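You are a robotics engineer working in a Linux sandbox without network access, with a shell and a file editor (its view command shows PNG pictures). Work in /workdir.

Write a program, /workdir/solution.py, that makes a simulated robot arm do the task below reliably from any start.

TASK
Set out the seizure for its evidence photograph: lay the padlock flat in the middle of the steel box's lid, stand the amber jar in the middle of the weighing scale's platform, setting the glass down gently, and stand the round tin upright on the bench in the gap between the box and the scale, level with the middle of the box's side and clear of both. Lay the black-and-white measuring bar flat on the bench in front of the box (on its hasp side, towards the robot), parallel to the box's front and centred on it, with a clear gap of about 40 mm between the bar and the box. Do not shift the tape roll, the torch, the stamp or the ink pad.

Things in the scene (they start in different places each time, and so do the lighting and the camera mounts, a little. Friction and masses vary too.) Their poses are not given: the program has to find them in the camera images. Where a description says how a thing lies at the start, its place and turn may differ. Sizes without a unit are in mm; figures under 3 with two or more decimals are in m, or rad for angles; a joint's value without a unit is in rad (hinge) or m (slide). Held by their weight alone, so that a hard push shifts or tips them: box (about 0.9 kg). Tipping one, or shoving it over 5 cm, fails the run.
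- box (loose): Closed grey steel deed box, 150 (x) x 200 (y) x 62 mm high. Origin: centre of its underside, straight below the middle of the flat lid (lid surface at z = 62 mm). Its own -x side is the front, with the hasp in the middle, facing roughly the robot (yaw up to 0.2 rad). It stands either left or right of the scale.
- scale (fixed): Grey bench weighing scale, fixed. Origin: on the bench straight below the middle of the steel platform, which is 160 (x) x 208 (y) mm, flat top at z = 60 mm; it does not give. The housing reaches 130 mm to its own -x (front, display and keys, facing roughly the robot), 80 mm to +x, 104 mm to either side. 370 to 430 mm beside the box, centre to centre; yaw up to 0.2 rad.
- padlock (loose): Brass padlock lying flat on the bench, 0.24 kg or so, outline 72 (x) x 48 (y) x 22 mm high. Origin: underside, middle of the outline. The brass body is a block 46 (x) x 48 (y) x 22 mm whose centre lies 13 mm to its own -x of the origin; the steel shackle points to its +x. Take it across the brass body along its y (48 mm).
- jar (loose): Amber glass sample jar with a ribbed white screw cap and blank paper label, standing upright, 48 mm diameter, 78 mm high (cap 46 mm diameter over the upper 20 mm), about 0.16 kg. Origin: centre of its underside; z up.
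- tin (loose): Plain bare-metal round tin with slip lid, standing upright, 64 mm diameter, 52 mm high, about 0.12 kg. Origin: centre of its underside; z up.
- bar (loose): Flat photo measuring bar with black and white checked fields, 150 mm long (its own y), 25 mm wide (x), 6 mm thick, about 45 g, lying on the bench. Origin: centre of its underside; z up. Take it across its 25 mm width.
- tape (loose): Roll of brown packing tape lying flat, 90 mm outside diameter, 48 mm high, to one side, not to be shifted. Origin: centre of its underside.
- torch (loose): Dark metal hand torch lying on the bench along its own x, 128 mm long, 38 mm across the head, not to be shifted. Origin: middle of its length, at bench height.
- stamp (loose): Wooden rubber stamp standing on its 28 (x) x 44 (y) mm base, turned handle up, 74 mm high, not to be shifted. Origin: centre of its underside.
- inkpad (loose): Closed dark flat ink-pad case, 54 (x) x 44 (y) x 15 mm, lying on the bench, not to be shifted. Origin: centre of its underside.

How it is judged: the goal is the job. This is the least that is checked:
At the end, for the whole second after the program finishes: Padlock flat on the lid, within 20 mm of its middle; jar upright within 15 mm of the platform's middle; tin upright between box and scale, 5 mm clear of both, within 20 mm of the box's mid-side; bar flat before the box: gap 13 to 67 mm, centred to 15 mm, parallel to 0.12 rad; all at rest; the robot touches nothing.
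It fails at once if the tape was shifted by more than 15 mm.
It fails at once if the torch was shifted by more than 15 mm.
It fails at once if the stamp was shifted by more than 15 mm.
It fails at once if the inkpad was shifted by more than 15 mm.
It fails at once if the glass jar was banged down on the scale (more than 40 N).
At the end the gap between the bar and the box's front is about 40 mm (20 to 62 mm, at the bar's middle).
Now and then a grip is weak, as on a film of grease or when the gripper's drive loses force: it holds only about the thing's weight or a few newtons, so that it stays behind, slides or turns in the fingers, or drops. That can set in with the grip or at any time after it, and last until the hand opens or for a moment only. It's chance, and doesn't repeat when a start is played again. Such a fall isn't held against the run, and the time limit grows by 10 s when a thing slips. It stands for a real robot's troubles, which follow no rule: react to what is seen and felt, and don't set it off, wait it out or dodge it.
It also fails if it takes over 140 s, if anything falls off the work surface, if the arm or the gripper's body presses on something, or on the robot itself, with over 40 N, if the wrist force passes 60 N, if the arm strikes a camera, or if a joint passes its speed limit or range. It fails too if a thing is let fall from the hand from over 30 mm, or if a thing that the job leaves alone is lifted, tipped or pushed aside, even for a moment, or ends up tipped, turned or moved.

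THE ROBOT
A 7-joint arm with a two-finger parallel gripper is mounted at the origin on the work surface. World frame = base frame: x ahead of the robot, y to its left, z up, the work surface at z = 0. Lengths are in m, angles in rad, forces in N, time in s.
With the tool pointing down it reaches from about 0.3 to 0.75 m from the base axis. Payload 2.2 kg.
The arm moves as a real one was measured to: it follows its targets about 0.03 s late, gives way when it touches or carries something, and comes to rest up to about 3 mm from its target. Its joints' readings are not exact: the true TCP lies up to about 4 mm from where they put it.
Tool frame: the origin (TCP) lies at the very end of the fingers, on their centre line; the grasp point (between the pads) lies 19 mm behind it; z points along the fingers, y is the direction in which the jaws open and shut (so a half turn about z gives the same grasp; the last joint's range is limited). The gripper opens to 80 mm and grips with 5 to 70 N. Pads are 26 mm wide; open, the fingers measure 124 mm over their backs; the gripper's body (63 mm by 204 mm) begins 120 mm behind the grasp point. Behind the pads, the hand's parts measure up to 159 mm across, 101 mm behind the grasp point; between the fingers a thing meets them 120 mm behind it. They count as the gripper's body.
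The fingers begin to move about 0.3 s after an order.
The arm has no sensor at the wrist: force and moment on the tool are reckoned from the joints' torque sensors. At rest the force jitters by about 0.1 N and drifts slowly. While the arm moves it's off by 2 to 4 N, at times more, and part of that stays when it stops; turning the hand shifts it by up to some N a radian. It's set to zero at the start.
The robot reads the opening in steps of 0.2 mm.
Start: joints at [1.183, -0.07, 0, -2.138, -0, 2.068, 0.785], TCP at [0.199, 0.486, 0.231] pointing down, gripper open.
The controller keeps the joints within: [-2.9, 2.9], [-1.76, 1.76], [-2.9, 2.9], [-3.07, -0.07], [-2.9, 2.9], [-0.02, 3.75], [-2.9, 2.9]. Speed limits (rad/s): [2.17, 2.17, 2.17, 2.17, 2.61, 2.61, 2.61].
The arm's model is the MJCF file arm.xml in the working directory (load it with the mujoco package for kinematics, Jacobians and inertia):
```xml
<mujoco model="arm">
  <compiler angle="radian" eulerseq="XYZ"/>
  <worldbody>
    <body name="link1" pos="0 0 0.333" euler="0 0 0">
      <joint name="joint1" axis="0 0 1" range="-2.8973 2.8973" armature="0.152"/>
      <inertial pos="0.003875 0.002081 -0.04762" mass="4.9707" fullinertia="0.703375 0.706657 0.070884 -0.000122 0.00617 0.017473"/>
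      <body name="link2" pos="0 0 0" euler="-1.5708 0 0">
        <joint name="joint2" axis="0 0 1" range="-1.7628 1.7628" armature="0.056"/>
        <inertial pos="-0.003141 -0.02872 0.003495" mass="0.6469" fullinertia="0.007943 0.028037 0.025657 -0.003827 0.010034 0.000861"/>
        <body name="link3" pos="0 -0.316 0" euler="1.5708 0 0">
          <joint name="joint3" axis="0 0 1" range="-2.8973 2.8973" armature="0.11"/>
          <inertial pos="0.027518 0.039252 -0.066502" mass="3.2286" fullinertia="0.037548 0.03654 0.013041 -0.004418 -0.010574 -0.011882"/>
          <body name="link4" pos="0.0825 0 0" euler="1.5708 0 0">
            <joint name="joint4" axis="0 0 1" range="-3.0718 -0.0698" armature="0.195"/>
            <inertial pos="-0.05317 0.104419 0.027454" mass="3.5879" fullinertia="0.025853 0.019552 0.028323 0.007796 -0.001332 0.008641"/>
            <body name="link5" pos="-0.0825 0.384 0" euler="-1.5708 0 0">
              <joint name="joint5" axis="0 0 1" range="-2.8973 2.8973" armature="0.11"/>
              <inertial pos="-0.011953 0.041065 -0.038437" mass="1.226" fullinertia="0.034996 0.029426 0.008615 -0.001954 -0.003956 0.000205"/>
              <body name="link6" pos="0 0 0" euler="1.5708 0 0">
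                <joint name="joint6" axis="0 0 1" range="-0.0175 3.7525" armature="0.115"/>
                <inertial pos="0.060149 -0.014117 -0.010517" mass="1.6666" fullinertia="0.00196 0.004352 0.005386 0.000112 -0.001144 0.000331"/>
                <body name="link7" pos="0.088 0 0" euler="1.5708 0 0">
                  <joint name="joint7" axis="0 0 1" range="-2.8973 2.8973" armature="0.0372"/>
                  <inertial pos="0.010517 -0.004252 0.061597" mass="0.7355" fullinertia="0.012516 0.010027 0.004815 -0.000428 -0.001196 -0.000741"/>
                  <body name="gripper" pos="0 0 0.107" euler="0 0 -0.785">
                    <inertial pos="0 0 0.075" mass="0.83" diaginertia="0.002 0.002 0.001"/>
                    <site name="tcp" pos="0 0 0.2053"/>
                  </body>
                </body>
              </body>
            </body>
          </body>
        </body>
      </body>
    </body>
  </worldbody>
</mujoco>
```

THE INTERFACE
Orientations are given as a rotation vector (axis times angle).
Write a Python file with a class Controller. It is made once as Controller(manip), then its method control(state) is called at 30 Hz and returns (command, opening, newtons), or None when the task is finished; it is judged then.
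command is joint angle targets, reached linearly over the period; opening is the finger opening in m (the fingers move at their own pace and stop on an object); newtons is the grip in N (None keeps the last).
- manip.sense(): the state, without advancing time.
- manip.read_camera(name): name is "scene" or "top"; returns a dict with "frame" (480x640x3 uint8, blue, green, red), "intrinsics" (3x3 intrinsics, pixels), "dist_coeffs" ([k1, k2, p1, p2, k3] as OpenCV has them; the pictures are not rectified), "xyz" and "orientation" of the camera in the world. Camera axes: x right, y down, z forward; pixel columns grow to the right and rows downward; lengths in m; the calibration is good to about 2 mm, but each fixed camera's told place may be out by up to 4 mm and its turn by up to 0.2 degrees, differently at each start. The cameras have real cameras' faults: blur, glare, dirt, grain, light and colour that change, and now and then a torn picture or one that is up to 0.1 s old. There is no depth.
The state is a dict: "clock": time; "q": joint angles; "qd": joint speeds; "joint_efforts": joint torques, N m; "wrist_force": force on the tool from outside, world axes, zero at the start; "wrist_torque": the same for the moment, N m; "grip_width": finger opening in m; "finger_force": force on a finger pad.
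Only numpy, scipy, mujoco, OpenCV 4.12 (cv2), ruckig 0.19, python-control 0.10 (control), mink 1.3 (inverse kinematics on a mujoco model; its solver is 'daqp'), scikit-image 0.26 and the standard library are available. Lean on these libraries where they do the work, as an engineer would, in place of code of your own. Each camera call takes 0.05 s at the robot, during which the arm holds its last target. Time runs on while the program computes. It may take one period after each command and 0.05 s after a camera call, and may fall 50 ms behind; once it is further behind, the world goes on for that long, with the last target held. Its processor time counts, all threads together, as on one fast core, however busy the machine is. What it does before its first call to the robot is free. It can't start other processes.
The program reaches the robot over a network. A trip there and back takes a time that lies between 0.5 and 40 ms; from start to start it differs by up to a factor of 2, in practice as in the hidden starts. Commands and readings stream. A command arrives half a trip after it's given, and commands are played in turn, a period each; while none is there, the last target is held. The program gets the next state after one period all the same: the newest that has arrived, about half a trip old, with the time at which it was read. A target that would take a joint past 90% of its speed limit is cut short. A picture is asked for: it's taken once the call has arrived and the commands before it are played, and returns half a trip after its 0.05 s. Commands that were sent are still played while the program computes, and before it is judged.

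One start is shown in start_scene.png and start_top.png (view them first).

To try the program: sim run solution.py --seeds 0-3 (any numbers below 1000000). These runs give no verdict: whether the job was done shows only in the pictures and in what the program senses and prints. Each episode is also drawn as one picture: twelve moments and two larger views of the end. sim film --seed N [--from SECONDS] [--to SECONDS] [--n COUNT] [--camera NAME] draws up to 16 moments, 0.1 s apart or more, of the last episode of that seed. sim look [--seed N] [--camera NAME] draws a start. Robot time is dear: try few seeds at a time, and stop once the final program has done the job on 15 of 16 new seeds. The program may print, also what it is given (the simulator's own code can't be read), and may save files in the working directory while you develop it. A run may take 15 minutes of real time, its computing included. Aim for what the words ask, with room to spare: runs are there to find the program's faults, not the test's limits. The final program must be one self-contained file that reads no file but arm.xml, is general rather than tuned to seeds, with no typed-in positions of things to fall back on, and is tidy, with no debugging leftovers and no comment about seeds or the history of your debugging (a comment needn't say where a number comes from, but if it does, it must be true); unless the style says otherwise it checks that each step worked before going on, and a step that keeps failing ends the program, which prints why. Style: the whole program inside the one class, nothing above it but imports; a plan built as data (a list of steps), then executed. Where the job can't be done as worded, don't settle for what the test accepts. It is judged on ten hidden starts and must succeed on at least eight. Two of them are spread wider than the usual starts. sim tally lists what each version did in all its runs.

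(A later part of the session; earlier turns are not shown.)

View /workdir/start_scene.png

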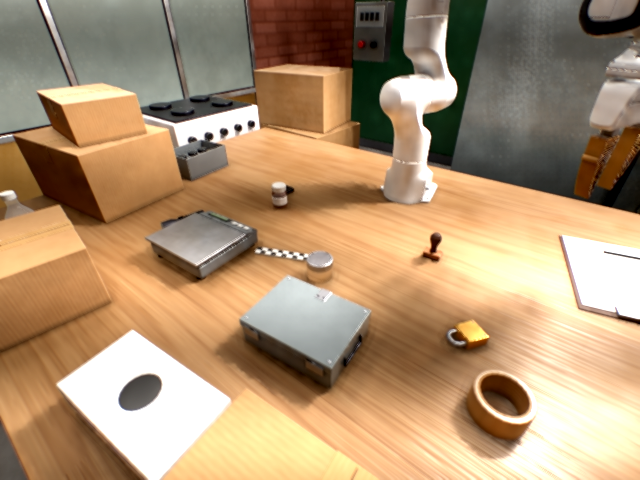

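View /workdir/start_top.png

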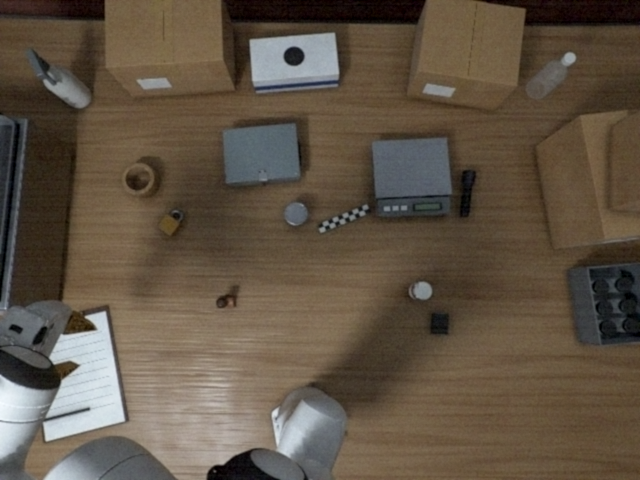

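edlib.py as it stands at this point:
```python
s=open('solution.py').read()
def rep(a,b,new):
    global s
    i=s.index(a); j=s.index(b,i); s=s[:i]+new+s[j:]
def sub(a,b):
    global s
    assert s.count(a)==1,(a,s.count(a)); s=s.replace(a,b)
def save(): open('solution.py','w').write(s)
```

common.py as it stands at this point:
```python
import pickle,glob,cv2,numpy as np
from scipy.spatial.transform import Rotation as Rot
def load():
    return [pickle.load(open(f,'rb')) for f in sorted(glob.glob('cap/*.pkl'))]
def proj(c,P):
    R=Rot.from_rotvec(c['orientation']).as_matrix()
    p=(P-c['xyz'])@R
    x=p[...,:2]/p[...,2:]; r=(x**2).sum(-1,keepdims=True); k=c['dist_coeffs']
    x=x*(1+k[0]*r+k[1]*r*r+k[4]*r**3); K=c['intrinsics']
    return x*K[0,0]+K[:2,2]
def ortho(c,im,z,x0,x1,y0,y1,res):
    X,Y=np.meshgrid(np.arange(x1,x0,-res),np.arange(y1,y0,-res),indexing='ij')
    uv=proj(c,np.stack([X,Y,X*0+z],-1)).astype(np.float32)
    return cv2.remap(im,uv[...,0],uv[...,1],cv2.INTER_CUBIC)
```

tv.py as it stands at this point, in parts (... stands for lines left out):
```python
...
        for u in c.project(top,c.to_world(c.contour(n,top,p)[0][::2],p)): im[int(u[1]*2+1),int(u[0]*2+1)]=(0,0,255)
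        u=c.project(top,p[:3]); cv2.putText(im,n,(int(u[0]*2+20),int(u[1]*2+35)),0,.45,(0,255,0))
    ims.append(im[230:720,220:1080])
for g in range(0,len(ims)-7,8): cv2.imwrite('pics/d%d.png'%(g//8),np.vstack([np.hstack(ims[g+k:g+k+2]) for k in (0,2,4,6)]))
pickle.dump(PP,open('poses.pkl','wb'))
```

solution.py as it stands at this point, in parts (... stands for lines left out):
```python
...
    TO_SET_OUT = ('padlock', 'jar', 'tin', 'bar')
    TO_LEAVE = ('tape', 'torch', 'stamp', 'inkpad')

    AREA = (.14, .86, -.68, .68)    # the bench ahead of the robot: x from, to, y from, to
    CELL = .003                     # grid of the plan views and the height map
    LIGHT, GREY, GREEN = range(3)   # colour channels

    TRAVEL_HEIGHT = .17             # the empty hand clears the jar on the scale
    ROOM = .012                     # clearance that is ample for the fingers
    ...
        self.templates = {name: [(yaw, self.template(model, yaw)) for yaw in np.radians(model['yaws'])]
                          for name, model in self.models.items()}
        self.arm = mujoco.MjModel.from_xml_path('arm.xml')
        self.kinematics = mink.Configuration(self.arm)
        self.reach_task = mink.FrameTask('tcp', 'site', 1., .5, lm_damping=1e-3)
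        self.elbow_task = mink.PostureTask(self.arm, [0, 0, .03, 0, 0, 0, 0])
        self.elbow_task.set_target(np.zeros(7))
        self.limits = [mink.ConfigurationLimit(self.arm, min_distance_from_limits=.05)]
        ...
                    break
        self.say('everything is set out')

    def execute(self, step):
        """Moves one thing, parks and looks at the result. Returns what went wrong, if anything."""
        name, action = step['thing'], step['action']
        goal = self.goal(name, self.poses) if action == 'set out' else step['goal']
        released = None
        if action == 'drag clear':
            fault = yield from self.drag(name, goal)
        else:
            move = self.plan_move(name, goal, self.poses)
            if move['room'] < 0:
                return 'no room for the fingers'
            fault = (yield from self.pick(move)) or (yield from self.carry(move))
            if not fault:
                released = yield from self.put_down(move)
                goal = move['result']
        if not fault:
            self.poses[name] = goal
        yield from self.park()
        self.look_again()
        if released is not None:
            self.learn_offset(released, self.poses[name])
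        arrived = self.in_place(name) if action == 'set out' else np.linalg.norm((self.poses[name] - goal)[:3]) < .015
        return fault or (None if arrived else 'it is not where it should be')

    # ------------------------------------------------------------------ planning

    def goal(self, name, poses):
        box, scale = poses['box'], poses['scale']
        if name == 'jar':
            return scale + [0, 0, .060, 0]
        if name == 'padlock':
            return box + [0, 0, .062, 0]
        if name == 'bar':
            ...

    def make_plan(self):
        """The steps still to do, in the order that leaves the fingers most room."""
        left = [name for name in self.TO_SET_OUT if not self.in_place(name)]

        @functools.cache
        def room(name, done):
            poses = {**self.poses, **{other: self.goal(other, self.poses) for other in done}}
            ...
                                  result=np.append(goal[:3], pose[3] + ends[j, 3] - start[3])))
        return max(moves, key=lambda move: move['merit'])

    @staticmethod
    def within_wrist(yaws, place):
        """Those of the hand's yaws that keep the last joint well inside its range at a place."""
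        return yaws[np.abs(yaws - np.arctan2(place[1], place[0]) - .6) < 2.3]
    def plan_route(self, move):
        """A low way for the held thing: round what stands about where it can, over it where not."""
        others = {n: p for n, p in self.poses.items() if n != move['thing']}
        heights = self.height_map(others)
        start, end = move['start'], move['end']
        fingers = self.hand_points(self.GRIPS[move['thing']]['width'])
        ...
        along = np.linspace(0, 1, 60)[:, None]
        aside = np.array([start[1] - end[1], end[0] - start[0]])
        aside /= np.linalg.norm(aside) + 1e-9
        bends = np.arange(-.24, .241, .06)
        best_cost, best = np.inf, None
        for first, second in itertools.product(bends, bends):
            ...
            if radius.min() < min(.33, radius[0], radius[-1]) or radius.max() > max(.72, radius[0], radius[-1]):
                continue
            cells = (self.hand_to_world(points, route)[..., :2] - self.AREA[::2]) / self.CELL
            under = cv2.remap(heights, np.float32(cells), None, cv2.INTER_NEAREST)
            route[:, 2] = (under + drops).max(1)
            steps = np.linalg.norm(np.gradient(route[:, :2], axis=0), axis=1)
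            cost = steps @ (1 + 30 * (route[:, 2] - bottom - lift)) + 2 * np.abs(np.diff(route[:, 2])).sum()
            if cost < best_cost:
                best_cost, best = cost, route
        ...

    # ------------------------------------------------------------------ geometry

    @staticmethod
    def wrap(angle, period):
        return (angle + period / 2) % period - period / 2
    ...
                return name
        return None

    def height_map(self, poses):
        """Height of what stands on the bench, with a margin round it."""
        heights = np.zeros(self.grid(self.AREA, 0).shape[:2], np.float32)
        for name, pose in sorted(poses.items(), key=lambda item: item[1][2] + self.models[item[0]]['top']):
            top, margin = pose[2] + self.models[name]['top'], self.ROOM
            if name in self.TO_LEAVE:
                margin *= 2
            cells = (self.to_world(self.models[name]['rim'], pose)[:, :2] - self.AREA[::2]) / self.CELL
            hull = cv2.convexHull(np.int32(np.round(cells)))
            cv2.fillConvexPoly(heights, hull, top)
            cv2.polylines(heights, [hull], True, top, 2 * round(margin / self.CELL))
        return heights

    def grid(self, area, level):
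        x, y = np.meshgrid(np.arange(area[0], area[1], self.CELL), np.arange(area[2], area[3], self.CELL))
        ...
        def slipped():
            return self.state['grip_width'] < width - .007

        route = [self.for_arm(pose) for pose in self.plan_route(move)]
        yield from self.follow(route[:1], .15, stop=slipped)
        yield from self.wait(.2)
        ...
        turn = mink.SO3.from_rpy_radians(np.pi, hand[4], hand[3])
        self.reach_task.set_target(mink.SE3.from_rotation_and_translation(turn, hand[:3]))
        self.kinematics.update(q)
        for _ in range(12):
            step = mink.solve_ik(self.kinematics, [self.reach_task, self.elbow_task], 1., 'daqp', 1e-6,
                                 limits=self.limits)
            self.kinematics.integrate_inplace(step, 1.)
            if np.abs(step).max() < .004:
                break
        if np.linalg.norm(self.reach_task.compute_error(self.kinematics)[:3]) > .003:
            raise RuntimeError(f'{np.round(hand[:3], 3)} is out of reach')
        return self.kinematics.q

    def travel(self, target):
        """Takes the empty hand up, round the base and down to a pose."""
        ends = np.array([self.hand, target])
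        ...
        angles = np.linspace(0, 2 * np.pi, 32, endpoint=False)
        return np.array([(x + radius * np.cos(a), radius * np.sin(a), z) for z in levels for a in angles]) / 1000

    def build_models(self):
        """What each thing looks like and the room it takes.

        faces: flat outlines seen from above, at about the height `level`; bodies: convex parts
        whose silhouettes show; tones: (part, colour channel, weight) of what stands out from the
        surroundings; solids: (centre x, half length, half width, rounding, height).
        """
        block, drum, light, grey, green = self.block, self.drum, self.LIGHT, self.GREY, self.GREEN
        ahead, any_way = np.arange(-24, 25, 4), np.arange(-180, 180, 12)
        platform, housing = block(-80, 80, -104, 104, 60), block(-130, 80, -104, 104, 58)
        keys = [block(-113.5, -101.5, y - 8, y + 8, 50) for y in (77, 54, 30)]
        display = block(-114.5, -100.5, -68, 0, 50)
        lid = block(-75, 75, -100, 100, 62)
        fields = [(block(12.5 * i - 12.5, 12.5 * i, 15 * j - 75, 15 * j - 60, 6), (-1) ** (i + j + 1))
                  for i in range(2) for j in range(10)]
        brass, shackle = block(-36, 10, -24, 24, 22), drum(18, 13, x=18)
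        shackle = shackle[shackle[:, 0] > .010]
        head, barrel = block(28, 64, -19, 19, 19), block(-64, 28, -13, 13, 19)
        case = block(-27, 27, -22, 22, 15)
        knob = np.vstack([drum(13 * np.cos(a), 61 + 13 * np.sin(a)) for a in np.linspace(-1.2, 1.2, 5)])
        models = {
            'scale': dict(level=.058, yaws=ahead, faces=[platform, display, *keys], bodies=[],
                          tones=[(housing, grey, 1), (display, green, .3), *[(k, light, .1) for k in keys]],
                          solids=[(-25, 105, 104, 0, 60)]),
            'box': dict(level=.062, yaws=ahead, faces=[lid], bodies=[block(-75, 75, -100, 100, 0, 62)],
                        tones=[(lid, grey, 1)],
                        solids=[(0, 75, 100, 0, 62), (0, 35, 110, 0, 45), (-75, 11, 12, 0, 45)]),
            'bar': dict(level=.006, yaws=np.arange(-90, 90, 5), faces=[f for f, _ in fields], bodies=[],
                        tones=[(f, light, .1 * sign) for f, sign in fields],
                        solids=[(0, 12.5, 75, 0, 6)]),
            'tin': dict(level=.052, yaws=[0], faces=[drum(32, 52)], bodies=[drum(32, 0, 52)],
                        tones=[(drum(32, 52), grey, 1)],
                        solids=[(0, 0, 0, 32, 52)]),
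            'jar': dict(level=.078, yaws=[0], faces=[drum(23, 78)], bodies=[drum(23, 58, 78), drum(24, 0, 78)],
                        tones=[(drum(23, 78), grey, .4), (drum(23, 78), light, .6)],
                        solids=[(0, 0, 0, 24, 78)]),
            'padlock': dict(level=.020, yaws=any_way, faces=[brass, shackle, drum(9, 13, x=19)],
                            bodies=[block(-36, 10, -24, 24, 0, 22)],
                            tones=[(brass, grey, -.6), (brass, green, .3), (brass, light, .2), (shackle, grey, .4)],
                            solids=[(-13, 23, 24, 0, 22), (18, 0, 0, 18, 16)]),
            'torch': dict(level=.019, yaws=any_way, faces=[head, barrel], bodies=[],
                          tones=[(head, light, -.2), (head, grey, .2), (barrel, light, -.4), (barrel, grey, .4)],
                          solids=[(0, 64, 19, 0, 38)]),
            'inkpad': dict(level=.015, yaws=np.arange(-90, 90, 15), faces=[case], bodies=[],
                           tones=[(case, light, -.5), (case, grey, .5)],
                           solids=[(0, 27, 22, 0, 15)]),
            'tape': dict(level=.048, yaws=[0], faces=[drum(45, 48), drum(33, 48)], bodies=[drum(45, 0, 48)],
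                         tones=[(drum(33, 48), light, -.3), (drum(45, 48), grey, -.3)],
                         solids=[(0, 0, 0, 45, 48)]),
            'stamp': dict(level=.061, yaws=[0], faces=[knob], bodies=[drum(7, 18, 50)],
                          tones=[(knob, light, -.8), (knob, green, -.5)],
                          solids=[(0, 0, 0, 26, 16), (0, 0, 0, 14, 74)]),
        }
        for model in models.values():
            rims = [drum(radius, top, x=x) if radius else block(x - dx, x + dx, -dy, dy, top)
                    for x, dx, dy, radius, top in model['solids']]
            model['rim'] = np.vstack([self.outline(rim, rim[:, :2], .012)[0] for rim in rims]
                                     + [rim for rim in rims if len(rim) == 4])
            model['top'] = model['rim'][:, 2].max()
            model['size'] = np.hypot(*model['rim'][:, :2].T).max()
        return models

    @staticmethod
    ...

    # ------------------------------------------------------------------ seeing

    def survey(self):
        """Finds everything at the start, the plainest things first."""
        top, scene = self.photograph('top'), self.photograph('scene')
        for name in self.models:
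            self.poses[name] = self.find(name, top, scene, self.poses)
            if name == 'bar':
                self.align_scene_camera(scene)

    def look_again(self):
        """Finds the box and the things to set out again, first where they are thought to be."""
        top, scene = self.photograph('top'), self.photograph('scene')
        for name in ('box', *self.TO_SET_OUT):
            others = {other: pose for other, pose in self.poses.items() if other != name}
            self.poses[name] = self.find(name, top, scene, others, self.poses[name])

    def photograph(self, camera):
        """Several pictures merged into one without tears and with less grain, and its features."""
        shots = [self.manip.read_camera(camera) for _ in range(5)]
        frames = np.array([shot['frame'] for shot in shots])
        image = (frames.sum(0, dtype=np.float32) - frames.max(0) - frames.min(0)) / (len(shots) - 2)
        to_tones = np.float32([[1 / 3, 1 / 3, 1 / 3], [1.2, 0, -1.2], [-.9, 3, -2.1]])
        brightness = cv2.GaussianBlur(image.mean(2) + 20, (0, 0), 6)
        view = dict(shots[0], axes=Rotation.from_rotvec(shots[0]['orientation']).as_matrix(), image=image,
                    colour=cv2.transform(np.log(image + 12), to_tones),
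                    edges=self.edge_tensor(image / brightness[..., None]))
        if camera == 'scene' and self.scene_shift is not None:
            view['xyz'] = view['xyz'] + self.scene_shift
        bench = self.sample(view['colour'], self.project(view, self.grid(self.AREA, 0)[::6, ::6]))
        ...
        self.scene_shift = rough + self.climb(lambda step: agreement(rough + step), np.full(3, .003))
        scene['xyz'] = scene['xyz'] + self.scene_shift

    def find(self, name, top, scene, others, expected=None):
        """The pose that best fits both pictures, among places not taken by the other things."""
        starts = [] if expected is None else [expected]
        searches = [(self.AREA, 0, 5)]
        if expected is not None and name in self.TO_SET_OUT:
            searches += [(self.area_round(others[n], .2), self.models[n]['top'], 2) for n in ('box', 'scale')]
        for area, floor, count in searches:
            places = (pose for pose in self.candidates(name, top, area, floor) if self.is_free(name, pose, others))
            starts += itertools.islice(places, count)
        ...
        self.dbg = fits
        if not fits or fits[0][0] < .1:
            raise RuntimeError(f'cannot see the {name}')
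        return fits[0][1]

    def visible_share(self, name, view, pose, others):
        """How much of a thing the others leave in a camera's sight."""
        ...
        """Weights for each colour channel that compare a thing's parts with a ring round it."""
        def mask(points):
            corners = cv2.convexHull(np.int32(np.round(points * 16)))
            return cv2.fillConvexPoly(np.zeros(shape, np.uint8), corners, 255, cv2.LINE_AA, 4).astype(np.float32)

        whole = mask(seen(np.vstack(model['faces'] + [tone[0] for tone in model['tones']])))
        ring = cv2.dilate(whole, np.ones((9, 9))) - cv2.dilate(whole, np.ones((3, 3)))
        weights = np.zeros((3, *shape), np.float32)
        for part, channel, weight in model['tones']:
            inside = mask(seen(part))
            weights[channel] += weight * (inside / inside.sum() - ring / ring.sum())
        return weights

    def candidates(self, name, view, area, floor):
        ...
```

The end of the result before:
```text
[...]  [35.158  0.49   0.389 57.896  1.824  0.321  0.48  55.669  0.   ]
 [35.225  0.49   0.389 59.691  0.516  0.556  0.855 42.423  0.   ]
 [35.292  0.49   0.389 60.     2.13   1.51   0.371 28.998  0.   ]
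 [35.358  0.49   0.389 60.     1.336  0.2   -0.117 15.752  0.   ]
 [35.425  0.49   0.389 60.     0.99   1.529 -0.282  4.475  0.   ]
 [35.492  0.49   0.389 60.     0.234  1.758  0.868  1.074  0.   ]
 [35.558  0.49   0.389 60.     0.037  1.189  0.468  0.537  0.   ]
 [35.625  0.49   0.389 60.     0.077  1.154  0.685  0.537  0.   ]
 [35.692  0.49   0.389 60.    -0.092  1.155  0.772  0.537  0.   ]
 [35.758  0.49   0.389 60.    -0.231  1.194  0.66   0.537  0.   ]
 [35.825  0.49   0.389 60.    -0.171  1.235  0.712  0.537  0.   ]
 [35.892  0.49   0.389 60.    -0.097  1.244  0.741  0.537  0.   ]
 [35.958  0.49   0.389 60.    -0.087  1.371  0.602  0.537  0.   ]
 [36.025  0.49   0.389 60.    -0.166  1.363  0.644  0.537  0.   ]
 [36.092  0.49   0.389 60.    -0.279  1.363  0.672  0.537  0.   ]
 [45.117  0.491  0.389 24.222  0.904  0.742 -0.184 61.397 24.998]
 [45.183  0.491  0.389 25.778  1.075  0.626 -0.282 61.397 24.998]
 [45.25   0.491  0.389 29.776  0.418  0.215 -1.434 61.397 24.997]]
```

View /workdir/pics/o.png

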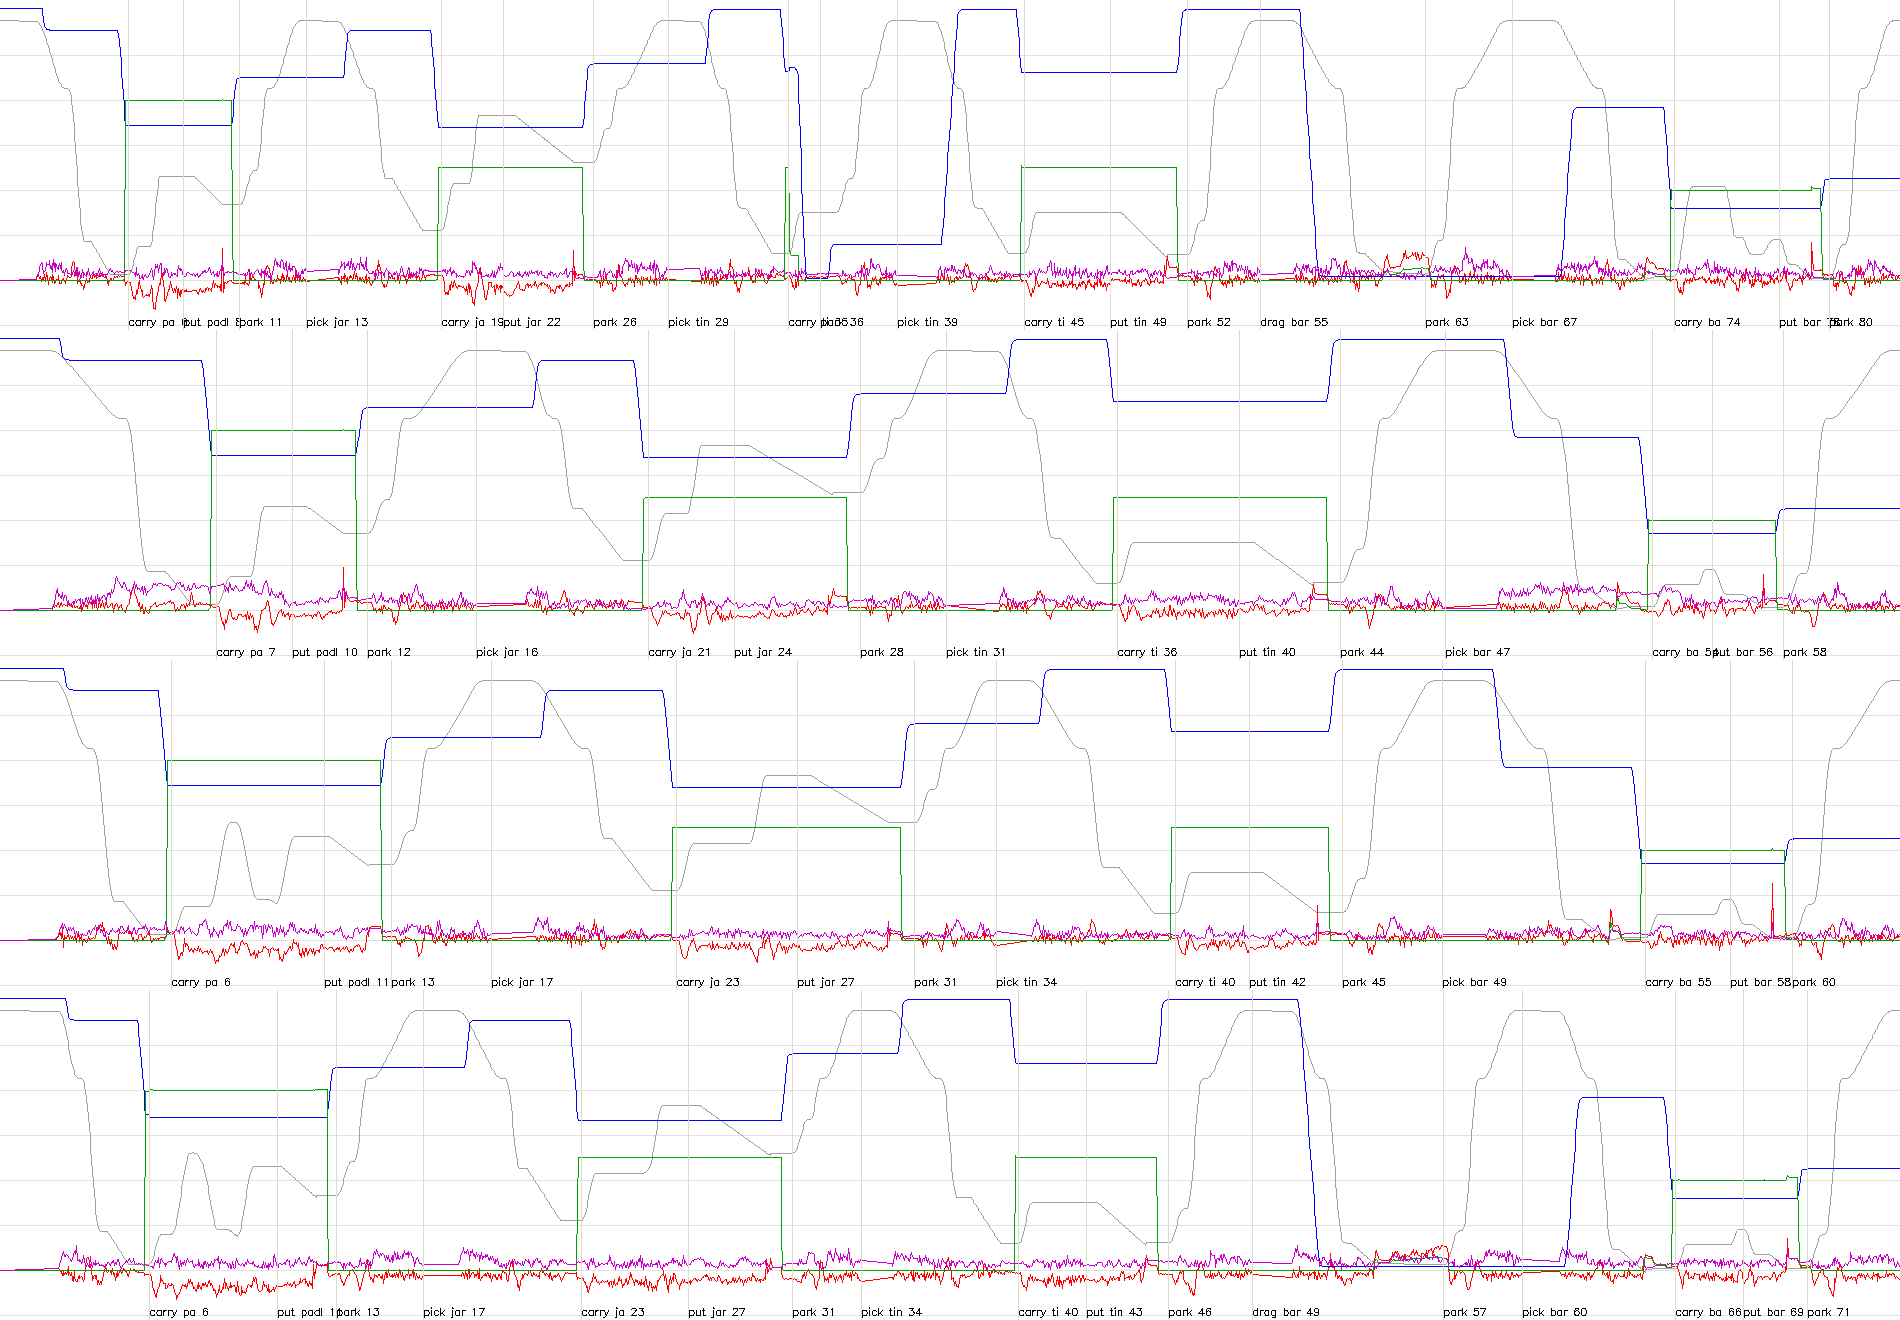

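```bash
cd /workdir; cat > ed4.py <<'E'
from edlib import *
sub("    LIGHT, GREY, GREEN = range(3)   # colour channels\n","")
sub("AREA = (.14, .86, -.68, .68)","AREA = (.12, .88, -.70, .70)")
rep("    def build_models(self","        for model in models.values():",'''    def build_models(self):
        """What each thing looks like and the room it takes.

        faces: flat outlines seen from above, at about the height `level`; bodies: convex parts
        whose silhouettes show; tones: parts, the topmost first, with how much lighter, greyer and
        greener than the surroundings they are; solids: (centre x, half length, half width,
        rounding, height); yaws: in degrees, those that are searched.
        """
        block, drum = self.block, self.drum
        ahead, any_way = np.arange(-24, 25, 4), np.arange(-180, 180, 12)
        platform, housing = block(-80, 80, -104, 104, 60), block(-130, 80, -104, 104, 58)
        keys = [block(-113.5, -101.5, y - 8, y + 8, 50) for y in (77, 54, 30)]
        display = block(-114.5, -100.5, -68, 0, 50)
        lid = block(-75, 75, -100, 100, 62)
        fields = [(block(12.5 * i - 12.5, 12.5 * i, 15 * j - 75, 15 * j - 60, 6), (.15 * (-1) ** (i + j + 1), 0, 0))
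                  for i in range(2) for j in range(10)]
        cap, glass, label = drum(23, 58, 78), drum(24, 40, 58), drum(24, 10, 40)
        lying = [part[:, ::-1] * [1, 1, -1] + [-.039, 0, .024] for part in (cap, glass, label, drum(24, 0, 78))]
        brass, shackle = block(-36, 10, -24, 24, 22), drum(18, 13, x=18)
        shackle = shackle[shackle[:, 0] > .010]
        head, barrel = block(28, 64, -19, 19, 19), block(-64, 28, -13, 13, 19)
        case = block(-27, 27, -22, 22, 15)
        knob = np.vstack([drum(13 * np.cos(a), 61 + 13 * np.sin(a)) for a in np.linspace(-1.2, 1.2, 5)])
        stem = drum(7, 18, 50)
        models = {
            'scale': dict(level=.058, yaws=ahead, faces=[platform, display, *keys], bodies=[],
                          tones=[*[(key, (.1, 0, 0)) for key in keys], (display, (0, 0, .3)), (housing, (0, 1, 0))],
                          solids=[(-25, 105, 104, 0, 60)]),
            'box': dict(level=.062, yaws=ahead, faces=[lid], bodies=[block(-75, 75, -100, 100, 0, 62)],
                        tones=[(lid, (0, 1, 0))],
                        solids=[(0, 75, 100, 0, 62), (0, 35, 110, 0, 45), (-75, 11, 8, 0, 42)]),
            'bar': dict(level=.006, yaws=np.arange(-90, 90, 5), faces=[field for field, _ in fields], bodies=[],
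                        tones=fields,
                        solids=[(0, 12.5, 75, 0, 6)]),
            'tin': dict(level=.052, yaws=[0], faces=[drum(32, 52)], bodies=[drum(32, 0, 52)],
                        tones=[(drum(32, 52), (0, 1, 0))],
                        solids=[(0, 0, 0, 32, 52)]),
            'jar': dict(level=.078, yaws=[0], faces=[drum(23, 78)], bodies=[cap, drum(24, 0, 78)],
                        tones=[(cap, (.7, .4, 0)), (glass, (-.7, 0, 0)), (label, (.3, 0, 0))],
                        solids=[(0, 0, 0, 24, 78)]),
            'lying jar': dict(level=.030, yaws=any_way, faces=[lying[0], lying[2]], bodies=[lying[3]],
                              tones=[(lying[0], (.4, .2, 0)), (lying[1], (-.7, 0, 0)), (lying[2], (.6, .2, 0))],
                              solids=[(0, 39, 24, 0, 48)]),
            'padlock': dict(level=.020, yaws=any_way, faces=[brass, shackle, drum(9, 13, x=19)],
                            bodies=[block(-36, 10, -24, 24, 0, 22)],
                            tones=[(brass, (.2, -.6, .3)), (shackle, (0, .4, 0))],
                            solids=[(-13, 23, 24, 0, 22), (18, 0, 0, 18, 16)]),
            'torch': dict(level=.019, yaws=any_way, faces=[head, barrel], bodies=[],
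                          tones=[(head, (-.2, .2, 0)), (barrel, (-.4, .4, 0))],
                          solids=[(0, 64, 19, 0, 38)]),
            'inkpad': dict(level=.015, yaws=np.arange(-90, 90, 15), faces=[case], bodies=[],
                           tones=[(case, (-.5, .5, 0))],
                           solids=[(0, 27, 22, 0, 15)]),
            'tape': dict(level=.048, yaws=[0], faces=[drum(45, 48), drum(33, 48)], bodies=[drum(45, 0, 48)],
                         tones=[(drum(33, 48), (-.3, -.15, 0)), (drum(45, 48), (.1, -.15, 0))],
                         solids=[(0, 0, 0, 45, 48)]),
            'stamp': dict(level=.061, yaws=[0], faces=[knob], bodies=[stem],
                          tones=[(knob, (-.7, 0, -.5)), (stem, (-.4, 0, -.2))],
                          solids=[(0, 0, 0, 26, 16), (0, 0, 0, 14, 74)]),
        }
''')
rep("        weights = np.zeros((3, *shape)","        return weights",'''        weights, uncovered = np.zeros((3, *shape), np.float32), np.ones(shape, np.float32)
        for part, tone in model['tones']:
            inside = mask(seen(part)) * uncovered
            uncovered -= inside
            contrast = (inside - ring * inside.sum() / ring.sum()) / (inside.sum() + 3)
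            weights += np.multiply.outer(tone, contrast)
''')
sub("cv2.LINE_AA, 4).astype(np.float32)","cv2.LINE_AA, 4) / np.float32(255)")
rep("    def survey(self","    def photograph",'''    def survey(self):
        """Finds everything at the start. Things that look alike are tried in either order."""
        top, scene = self.photograph('top'), self.photograph('scene')

        def find_in_turn(names):
            total, poses = 0, dict(self.poses)
            for name in names:
                score, poses[name] = self.find(name, top, scene, poses)
                total += score
            return total, poses

        for group in (['scale', 'box'], ['bar'], ['tin', 'jar'], ['padlock'], ['torch', 'inkpad'], ['tape'], ['stamp']):
            _, self.poses = max(map(find_in_turn, itertools.permutations(group)), key=lambda found: found[0])
            if group == ['bar']:
                self.align_scene_camera(scene)

    def look_again(self):
        """Finds the box and the things to set out again. The jar may have fallen over."""
        top, scene = self.photograph('top'), self.photograph('scene')
        for forms in (['box'], ['bar'], ['tin'], ['padlock'], ['jar', 'lying jar']):
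            others = {name: pose for name, pose in self.poses.items() if name not in forms}
            fits = {form: self.find(form, top, scene, others, self.poses.get(form), anywhere=form != 'box') for form in forms}
            form = max(fits, key=lambda form: fits[form][0])
            self.poses = {**others, form: fits[form][1]}

''')
rep("    def find(self","        for area, floor, count",'''    def find(self, name, top, scene, others, expected=None, anywhere=False):
        """Score and pose of the best fit to both pictures, among places the others leave free.

        The bench is searched, and with `anywhere` the box's lid and the scale's platform too.
        """
        starts = [] if expected is None else [expected]
        searches = [(self.AREA, 0, 6)]
        if anywhere:
            searches += [(self.area_round(others[n], .2), self.models[n]['top'], 2) for n in ('box', 'scale')]
''')
sub("        return fits[0][1]\n","        return fits[0]\n")
rep("    def height_map(self","    def grid(",'''    def height_map(self, poses):
        """Two layers: the height of what stands on the bench, and where loose things are."""
        layers = np.zeros((*self.grid(self.AREA, 0).shape[:2], 2), np.float32)
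        for name, pose in sorted(poses.items(), key=lambda item: item[1][2] + self.models[item[0]]['top']):
            values = pose[2] + self.models[name]['top'], float(name not in ('box', 'scale'))
            margin = self.ROOM * (2 if name in self.TO_LEAVE else 1)
            cells = (self.to_world(self.models[name]['rim'], pose)[:, :2] - self.AREA[::2]) / self.CELL
            hull = cv2.convexHull(np.int32(np.round(cells)))
            cv2.fillConvexPoly(layers, hull, values)
            cv2.polylines(layers, [hull], True, values, 2 * round(margin / self.CELL))
        return layers

''')
sub("""            under = cv2.remap(heights, np.float32(cells), None, cv2.INTER_NEAREST)
""","""            under, loose = cv2.split(cv2.remap(layers, np.float32(cells), None, cv2.INTER_NEAREST))
""")
sub("heights = self.height_map(others)","layers = self.height_map(others)")
sub("            cost = steps @ (1 + 30 * (route[:, 2] - bottom - lift)) + 2 * np.abs(np.diff(route[:, 2])).sum()",
    "            risk = 30 * (route[:, 2] - bottom - lift) + 12 * loose[:, len(fingers):].max(1)\n            cost = steps @ (1 + risk) + 2 * np.abs(np.diff(route[:, 2])).sum()")
sub("bends = np.arange(-.24, .241, .06)","bends = [0, .04, -.04, .09, -.09, .15, -.15, .22, -.22, .3, -.3, .4, -.4]")
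sub("mink.FrameTask('tcp', 'site', 1., .5, lm_damping=1e-3)","mink.FrameTask('tcp', 'site', 1., .06, lm_damping=1e-2)")
sub("[0, 0, .03, 0, 0, 0, 0]","[0, 0, .02, 0, 0, 0, 0]")
sub("        self.kinematics = mink.Configuration","        self.arm.joint('joint4').range[1] = -.55   # keeps the elbow short of straight\n        self.kinematics = mink.Configuration")

# jar that has fallen over
sub("""        left = [name for name in self.TO_SET_OUT if not self.in_place(name)]

""","""        if 'lying jar' in self.poses:
            return [dict(action='stand up', thing='jar')]
        left = [name for name in self.TO_SET_OUT if not self.in_place(name)]

""")
rep("    def execute(self","    # ------------------------------------------------------------------ planning",'''    def execute(self, step):
        """Moves one thing, parks and looks at the result. Returns what went wrong, if anything."""
        name, action = step['thing'], step['action']
        released = None
        if action == 'drag clear':
            result = step['goal']
            fault = yield from self.drag(name, result)
        else:
            if action == 'stand up':
                move = self.plan_standing_up()
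            else:
                move = self.plan_move(name, step.get('goal', self.goal(name, self.poses)), self.poses)
                move['route'] = self.plan_route(move)
            if move['room'] < 0:
                return 'there is no room for the fingers'
            result = move['result']
            fault = (yield from self.pick(move)) or (yield from self.carry(move))
            if not fault:
                released = yield from self.put_down(move)
        if not fault:
            self.poses[name] = result
        yield from self.park()
        self.look_again()
        if 'lying jar' in self.poses:
            return fault or 'the jar has fallen over'
        if released is not None:
            self.learn_offset(released, self.poses[name])
        arrived = self.in_place(name) if action == 'set out' else np.linalg.norm((self.poses[name] - result)[:3]) < .02
        return fault or (None if arrived else 'it is not where it should be')

''')
sub("route = [self.for_arm(pose) for pose in self.plan_route(move)]","route = [self.for_arm(pose) for pose in move['route']]")
sub("    @staticmethod\n    def within_wrist",'''    def plan_standing_up(self):
        """Takes the lying jar with the hand leaning towards its cap and swings it a quarter turn."""
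        pose = self.poses['lying jar']
        others = {n: p for n, p in self.poses.items() if n != 'lying jar'}
        axis, lift = pose[:3] + [0, 0, .024], .045
        spots = [pose * [1, 1, 1, 0] + [length * np.cos(a), length * np.sin(a), 0, 0]
                 for length in (.02, .07) for a in np.arange(8) * np.pi / 4]
        spots = [spot for spot in spots if self.is_free('jar', spot, others)]
        beside = {n: p for n, p in others.items() if n != self.support(pose, others)}
        moves = []
        for halves, lean, turn, spot in itertools.product(range(-2, 3), (.8, .55), np.arange(-2, 3) * np.pi / 4, spots):
            side, yaw = (-1) ** halves, pose[3] + halves * np.pi
            if len(self.within_wrist(np.array([yaw, yaw + turn]), pose)) < 2:
                continue
            start = np.array([*axis, yaw, side * lean])
            end = np.array([*spot[:3] + [0, 0, .039], yaw + turn, side * (lean - np.pi / 2)])
            for hand in (start, end):
                hand[:3] = self.hand_to_world(np.array([[0, 0, -.010]]), hand[None])[0, 0]
            route = np.linspace(self.raised(start, lift), self.raised(end, lift - .015), 6)
            room = self.room(self.hand_points(.068), np.vstack([start, route, end]), beside).min()
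            space = self.space_round('jar', spot, beside)
            moves.append(dict(thing='jar', room=room, start=start, end=end, route=route, opening=.068, release=.068,
                              overlap=.03, result=spot, merit=min(room, self.ROOM) + .2 * min(space, .06) - .002 * abs(turn)))
        for move in sorted(moves, key=lambda move: -move['merit'])[:60]:
            if self.can_reach([self.raised(move['start'], .15), move['start'], *move['route'], move['end']]):
                return move
        raise RuntimeError('the fallen jar cannot be reached with a leaning hand')

    @staticmethod
    def within_wrist''')
sub("    def travel(self",'''    def can_reach(self, hands):
        q = self.q
        try:
            for hand in hands:
                q = self.joints_for(hand, q)
        except RuntimeError:
            return False
        return True

    def travel(self''')
sub("""        if np.linalg.norm(self.reach_task.compute_error(self.kinematics)[:3]) > .003:
""","""        error = self.reach_task.compute_error(self.kinematics)
        if np.linalg.norm(error[:3]) > .003 or np.linalg.norm(error[3:]) > .12:   # at full stretch the hand leans a little
""")
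sub("for _ in range(12):","for _ in range(30):")
save()
E
python ed4.py; cat > tv.py <<'E'
from common import *
import time,sys,solution,itertools
cv2.setNumThreads(1)
class M:
    def __init__(s,d): s.it={n:itertools.cycle(d[n]) for n in ('top','scene')}
    def read_camera(s,n): return next(s.it[n])
class C(solution.Controller):
    def find(s,name,top,*a,**k):
        r=super().find(name,top,*a,**k); s.top=top; f=s.dbg
        s.T.setdefault(name,'%.2f/%.2f'%(f[0][0],max([0]+[x[0] for x in f if np.linalg.norm((x[1]-r[1])[:3])>.025]))); return r
    def txt(s): t=' '.join(k[:4]+' '+v for k,v in s.T.items()); s.T={}; return t
if __name__=='__main__':
  D=load(); ims=[]; PP=[]
  for i,d in enumerate(D):
    c=C(M(d)); c.T={}; t=time.time(); c.survey(); P=c.poses; PP.append(P); top=c.top
    print('%2d %.1fs'%(i,time.time()-t),c.txt())
    im=cv2.resize(top['image'].astype(np.uint8),None,fx=2,fy=2,interpolation=cv2.INTER_CUBIC)
    for k,(n,p) in enumerate(P.items()):
        for u in c.project(top,c.to_world(c.contour(n,top,p)[0][::2],p)): im[int(u[1]*2+1),int(u[0]*2+1)]=(0,0,255)
        u=c.project(top,p[:3]); cv2.putText(im,n,(int(u[0]*2+20),int(u[1]*2+35)),0,.45,(0,255,0))
    ims.append(im[230:720,220:1080])
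  for g in range(0,len(ims)-7,8): cv2.imwrite('pics/d%d.png'%(g//8),np.vstack([np.hstack(ims[g+k:g+k+2]) for k in (0,2,4,6)]))
  O=pickle.load(open('poses.pkl','rb'))
  for i,(a,b) in enumerate(zip(O,PP)):
    for n in a:
        if np.linalg.norm((a[n]-b[n])[:2])>.003: print('changed',i,n,a[n],b[n])
  pickle.dump(PP,open('poses.pkl','wb'))
E
cat > tl.py <<'E'
from tv import *
for f in (sys.argv[1:] or sorted(glob.glob('logs/*.pkl'))):
    try: L,S,K=pickle.load(open(f,'rb'))
    except Exception: continue
    if len(S)>2*len(K): S=S[::5]
    print(f)
    for i,(b,a) in enumerate(K):
        d={'top':[S[2*i][1]],'scene':[S[2*i+1][1]]}
        if i==0: c=C(M(d)); c.T={}; c.survey(); c.txt(); continue
        c.manip=M(d); c.poses=dict(b); t=time.time(); c.look_again()
        print('  %.1f'%(time.time()-t),c.txt(),[(n,np.round((c.poses[n]-a.get(n,0))*1000)) for n in c.poses if np.linalg.norm((c.poses[n]-a.get(n,0))[:3])>.003])
E
export OMP_NUM_THREADS=1; python tv.py > a.txt & python tl.py; wait; cat a.txt
```

```text
logs/1799218512674058637.pkl
  1.8 box 1.48/0.64 bar 1.92/1.31 tin 1.67/0.45 padl 1.31/1.07 jar 2.30/0.72 lyin 0.64/0.58 []
  1.5 box 1.48/0.63 bar 1.93/1.31 tin 1.59/0.45 padl 1.33/1.09 jar 1.81/0.72 lyin 0.77/0.46 []
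  1.5 box 1.51/0.40 bar 1.90/1.30 tin 1.92/0.40 padl 1.30/1.06 jar 1.80/0.67 lyin 0.58/0.47 []
  1.6 box 1.37/0.41 bar 1.84/1.26 tin 1.95/0.42 padl 1.33/1.10 jar 1.78/0.66 lyin 0.59/0.40 []
logs/1799218512777548946.pkl
  1.7 box 1.18/0.38 bar 1.58/1.03 tin 1.80/0.51 padl 1.21/0.98 jar 2.19/0.74 lyin 0.62/0.58 []
  1.7 box 1.19/0.38 bar 1.58/1.04 tin 1.80/0.48 padl 1.22/0.98 jar 1.00/0.73 lyin 0.61/0.59 []
  1.6 box 1.18/0.51 bar 1.59/1.08 tin 1.59/0.40 padl 1.22/0.98 jar 1.00/0.74 lyin 0.77/0.63 []
  1.6 box 1.31/0.59 bar 1.62/1.12 tin 1.61/0.47 padl 1.23/0.99 jar 1.04/0.72 lyin 0.58/0.47 []
logs/1799218686788406842.pkl
  1.6 box 1.44/0.75 bar 2.02/1.29 tin 1.62/0.47 padl 1.08/0.87 jar 1.71/0.51 lyin 0.66/0.26 []
  1.7 box 1.44/0.75 bar 2.03/1.30 tin 1.65/0.42 padl 1.09/0.88 jar 1.25/0.68 lyin 0.81/0.69 []
  1.6 box 1.40/0.70 bar 2.02/1.29 tin 1.98/0.30 padl 1.09/0.88 jar 1.25/0.69 lyin 0.78/0.70 []
  1.6 box 1.40/0.64 bar 1.70/1.13 tin 1.97/0.38 padl 1.09/0.88 jar 1.20/0.65 lyin 0.62/0.43 []
  1.5 box 1.32/0.64 bar 1.36/0.90 tin 1.97/0.39 padl 1.09/0.89 jar 1.25/0.65 lyin 0.64/0.40 []
logs/1799218686899225287.pkl
  1.5 box 1.58/0.49 bar 0.97/0.74 tin 2.39/0.46 padl 1.49/1.22 jar 2.09/0.71 lyin 0.85/0.68 []
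  1.6 box 1.58/0.49 bar 0.95/0.74 tin 2.38/0.40 padl 1.49/1.21 jar 0.90/0.70 lyin 0.86/0.64 []
  1.6 box 1.59/0.53 bar 0.98/0.75 tin 1.87/0.40 padl 1.49/1.22 jar 0.94/0.58 lyin 0.85/0.54 []
  1.6 box 1.53/0.54 bar 1.39/0.95 tin 1.88/0.51 padl 1.49/1.20 jar 0.97/0.72 lyin 0.62/0.43 []
logs/1799218686937703084.pkl
  1.6 box 1.29/0.53 bar 2.04/1.39 tin 1.89/0.62 padl 1.04/0.52 jar 2.18/0.69 lyin 0.74/0.64 []
  1.5 box 1.28/0.54 bar 2.04/1.39 tin 1.89/0.55 padl 1.05/0.77 jar 1.59/0.69 lyin 0.79/0.61 []
  1.5 box 1.28/0.53 bar 2.04/1.41 tin 1.92/0.58 padl 1.05/0.77 jar 1.59/0.69 lyin 0.78/0.61 []
  1.5 box 1.28/0.53 bar 2.04/1.39 tin 1.36/0.58 padl 1.05/0.78 jar 1.58/0.69 lyin 0.79/0.73 []
  1.6 box 1.28/0.53 bar 2.04/1.36 tin 1.36/0.56 padl 1.04/0.77 jar 1.58/0.69 lyin 0.64/0.64 []
  1.5 box 1.20/0.48 bar 1.74/1.15 tin 1.37/0.58 padl 1.06/0.78 jar 1.58/0.68 lyin 0.64/0.56 []
logs/1799218687029180496.pkl
  1.6 box 1.47/0.55 bar 1.87/1.31 tin 1.89/0.48 padl 1.32/0.99 jar 2.25/0.84 lyin 0.86/0.65 []
  1.7 box 1.47/0.50 bar 1.82/1.28 tin 1.87/0.41 padl 1.32/0.99 jar 1.28/0.86 lyin 0.89/0.69 []
  1.6 box 1.45/0.61 bar 1.82/1.28 tin 1.74/0.41 padl 1.32/0.99 jar 1.29/0.86 lyin 1.03/0.69 []
  1.8 box 1.35/0.54 bar 1.60/1.16 tin 1.74/0.49 padl 1.32/0.98 jar 1.29/0.83 lyin 0.60/0.59 []
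logs/1799218758847675729.pkl
  1.5 box 1.34/0.43 bar 1.95/1.34 tin 1.55/0.53 padl 1.46/1.08 jar 2.04/0.85 lyin 0.82/0.63 []
  1.7 box 1.34/0.39 bar 1.95/1.34 tin 1.59/0.48 padl 1.47/1.08 jar 1.20/0.84 lyin 0.85/0.66 []
  1.7 box 1.39/0.55 bar 1.96/1.34 tin 1.74/0.38 padl 1.47/1.08 jar 1.20/0.91 lyin 1.00/0.65 []
  1.9 box 1.31/0.54 bar 1.89/1.29 tin 1.74/0.48 padl 1.46/1.07 jar 1.20/0.83 lyin 0.75/0.59 []
 0 2.7s scal 1.53/1.19 box 1.12/0.36 bar 1.33/1.10 tin 1.58/0.81 jar 1.89/0.72 padl 1.25/0.91 torc 1.22/0.91 inkp 1.24/0.62 tape 0.91/0.28 stam 1.15/0.69
 1 2.7s scal 1.94/1.15 box 1.30/0.72 bar 1.26/1.03 tin 1.34/0.82 jar 1.77/0.37 padl 1.37/0.98 torc 1.05/0.77 inkp 1.17/0.57 tape 0.79/0.29 stam 1.29/0.61
 2 2.3s scal 1.97/1.17 box 1.34/0.73 bar 1.13/0.88 tin 1.45/0.71 jar 2.00/0.57 padl 1.20/0.66 torc 1.22/0.88 inkp 1.17/0.51 tape 0.63/0.33 stam 1.41/0.77
 3 2.0s scal 1.84/1.33 box 1.11/0.30 bar 0.66/0.54 tin 1.52/0.69 jar 1.52/0.40 padl 1.15/0.54 torc 1.13/0.83 inkp 0.99/0.44 tape 0.99/0.25 stam 1.43/0.60
 4 2.2s scal 1.90/1.11 box 1.30/0.45 bar 1.65/1.38 tin 1.67/0.81 jar 1.94/0.64 padl 1.35/0.97 torc 0.68/0.62 inkp 1.29/0.56 tape 0.83/0.30 stam 1.39/0.78
 5 2.1s scal 1.98/1.12 box 1.40/0.83 bar 0.91/0.72 tin 1.24/0.58 jar 1.74/0.36 padl 1.22/0.54 torc 1.22/0.91 inkp 1.05/0.57 tape 1.02/0.23 stam 1.40/0.54
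 6 2.4s scal 2.12/1.26 box 1.23/0.32 bar 1.11/0.90 tin 1.37/0.74 jar 1.62/0.49 padl 1.14/0.78 torc 1.26/0.96 inkp 1.33/0.47 tape 0.91/0.26 stam 1.58/0.56
 7 2.1s scal 2.05/1.17 box 1.20/0.35 bar 1.13/0.90 tin 1.51/0.72 jar 1.69/0.43 padl 1.08/0.72 torc 1.25/0.96 inkp 1.08/0.41 tape 0.93/0.22 stam 1.53/0.60
 8 2.0s scal 1.86/1.16 box 1.36/0.71 bar 0.61/0.49 tin 1.46/0.61 jar 1.76/0.38 padl 1.13/0.74 torc 1.23/0.93 inkp 1.02/0.49 tape 1.00/0.24 stam 1.27/0.60
 9 2.2s scal 1.68/1.15 box 1.03/0.35 bar 0.67/0.51 tin 1.38/0.49 jar 1.51/0.31 padl 1.12/0.59 torc 1.16/0.80 inkp 0.79/0.46 tape 0.77/0.18 stam 1.40/0.52
10 2.2s scal 1.79/1.17 box 1.28/0.78 bar 0.97/0.76 tin 1.15/0.85 jar 2.06/0.53 padl 1.05/0.44 torc 1.14/0.85 inkp 0.83/0.60 tape 1.08/0.27 stam 0.92/0.71
11 2.6s scal 2.06/1.20 box 1.29/0.31 bar 1.54/1.20 tin 1.49/0.71 jar 1.74/0.40 padl 1.29/0.47 torc 1.12/0.84 inkp 1.17/0.43 tape 0.82/0.28 stam 1.19/0.66
12 2.4s scal 1.93/1.09 box 1.19/0.58 bar 0.76/0.64 tin 1.47/0.67 jar 1.71/0.64 padl 1.02/0.48 torc 0.97/0.75 inkp 1.25/0.47 tape 0.76/0.30 stam 1.10/0.73
13 2.5s scal 1.85/1.04 box 1.22/0.72 bar 0.80/0.62 tin 1.52/0.59 jar 1.73/0.49 padl 1.13/0.60 torc 0.88/0.84 inkp 1.02/0.76 tape 0.74/0.23 stam 1.25/0.58
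14 1.9s scal 1.98/1.14 box 1.25/0.71 bar 1.05/0.81 tin 1.65/0.66 jar 1.88/0.70 padl 1.38/1.03 torc 1.28/0.87 inkp 1.27/0.69 tape 0.96/0.29 stam 1.09/0.76
15 1.9s scal 1.66/1.17 box 1.23/0.33 bar 1.87/1.49 tin 1.54/0.73 jar 1.76/0.59 padl 1.26/0.96 torc 1.27/0.94 inkp 1.43/0.57 tape 0.90/0.27 stam 1.57/0.58
16 2.0s scal 1.61/0.96 box 0.92/0.47 bar 0.95/0.85 tin 1.54/0.68 jar 1.61/0.55 padl 1.31/0.46 torc 1.06/0.78 inkp 0.95/0.46 tape 0.77/0.26 stam 1.13/0.50
17 2.0s scal 1.85/1.25 box 1.20/0.63 bar 0.85/0.68 tin 1.40/0.49 jar 1.72/0.39 padl 1.25/0.91 torc 1.32/0.94 inkp 0.76/0.53 tape 0.71/0.22 stam 1.12/0.71
18 2.1s scal 1.51/1.11 box 1.26/0.24 bar 0.88/0.70 tin 1.25/0.74 jar 1.57/0.40 padl 1.40/1.03 torc 1.08/0.78 inkp 0.98/0.41 tape 0.93/0.27 stam 1.51/0.80
19 2.0s scal 2.02/1.07 box 1.33/0.83 bar 1.63/1.20 tin 1.40/0.57 jar 1.48/0.47 padl 1.20/0.77 torc 1.28/0.97 inkp 0.93/0.85 tape 0.81/0.29 stam 1.39/0.71
20 2.0s scal 1.64/1.47 box 1.45/0.95 bar 0.69/0.61 tin 2.06/0.51 jar 1.80/0.58 padl 1.41/1.02 torc 1.25/0.97 inkp 0.91/0.55 tape 1.06/0.26 stam 1.54/0.68
21 2.3s scal 1.87/1.36 box 1.32/0.61 bar 1.54/1.22 tin 1.63/0.86 jar 1.95/0.83 padl 1.42/0.93 torc 1.15/0.75 inkp 1.22/0.67 tape 0.72/0.32 stam 1.34/1.15
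22 2.3s scal 1.63/0.91 box 0.99/0.30 bar 1.77/1.39 tin 1.65/0.81 jar 1.90/0.70 padl 1.16/0.80 torc 0.93/0.76 inkp 0.97/0.67 tape 0.84/0.31 stam 1.46/0.76
23 2.0s scal 1.36/1.02 box 1.20/0.41 bar 1.40/1.16 tin 1.34/0.53 jar 1.78/0.85 padl 1.33/0.86 torc 1.30/0.82 inkp 1.33/0.52 tape 0.89/0.31 stam 1.35/0.61
changed 4 torch [ 0.55380715 -0.43749566  0.         -0.1803336 ] [ 0.55245921 -0.43324446  0.         -0.21932924]
changed 9 inkpad [ 0.31565646  0.2194867   0.         -0.21656574] [ 0.59761893 -0.56625691  0.         -0.20521208]
changed 10 stamp [0.20079688 0.27658594 0.         0.        ] [0.19689709 0.27655786 0.         0.        ]
changed 17 inkpad [ 0.32405283  0.20500828  0.         -0.03813775] [0.62319625 0.4275517  0.         0.04071249]
changed 19 padlock [ 0.42258929  0.3635802   0.         -2.64990514] [ 0.42058466  0.36105973  0.         -2.61857694]
changed 19 inkpad [ 0.32102528 -0.35735165  0.         -0.25510647] [ 0.50056811 -0.45482815  0.          0.0125413 ]
changed 22 torch [ 0.58528361 -0.50201308  0.         -0.04694834] [ 0.58817137 -0.5009186   0.          0.00197996]
changed 23 stamp [ 0.31982324 -0.21610596  0.          0.        ] [ 0.31675427 -0.21770538  0.          0.        ]
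```

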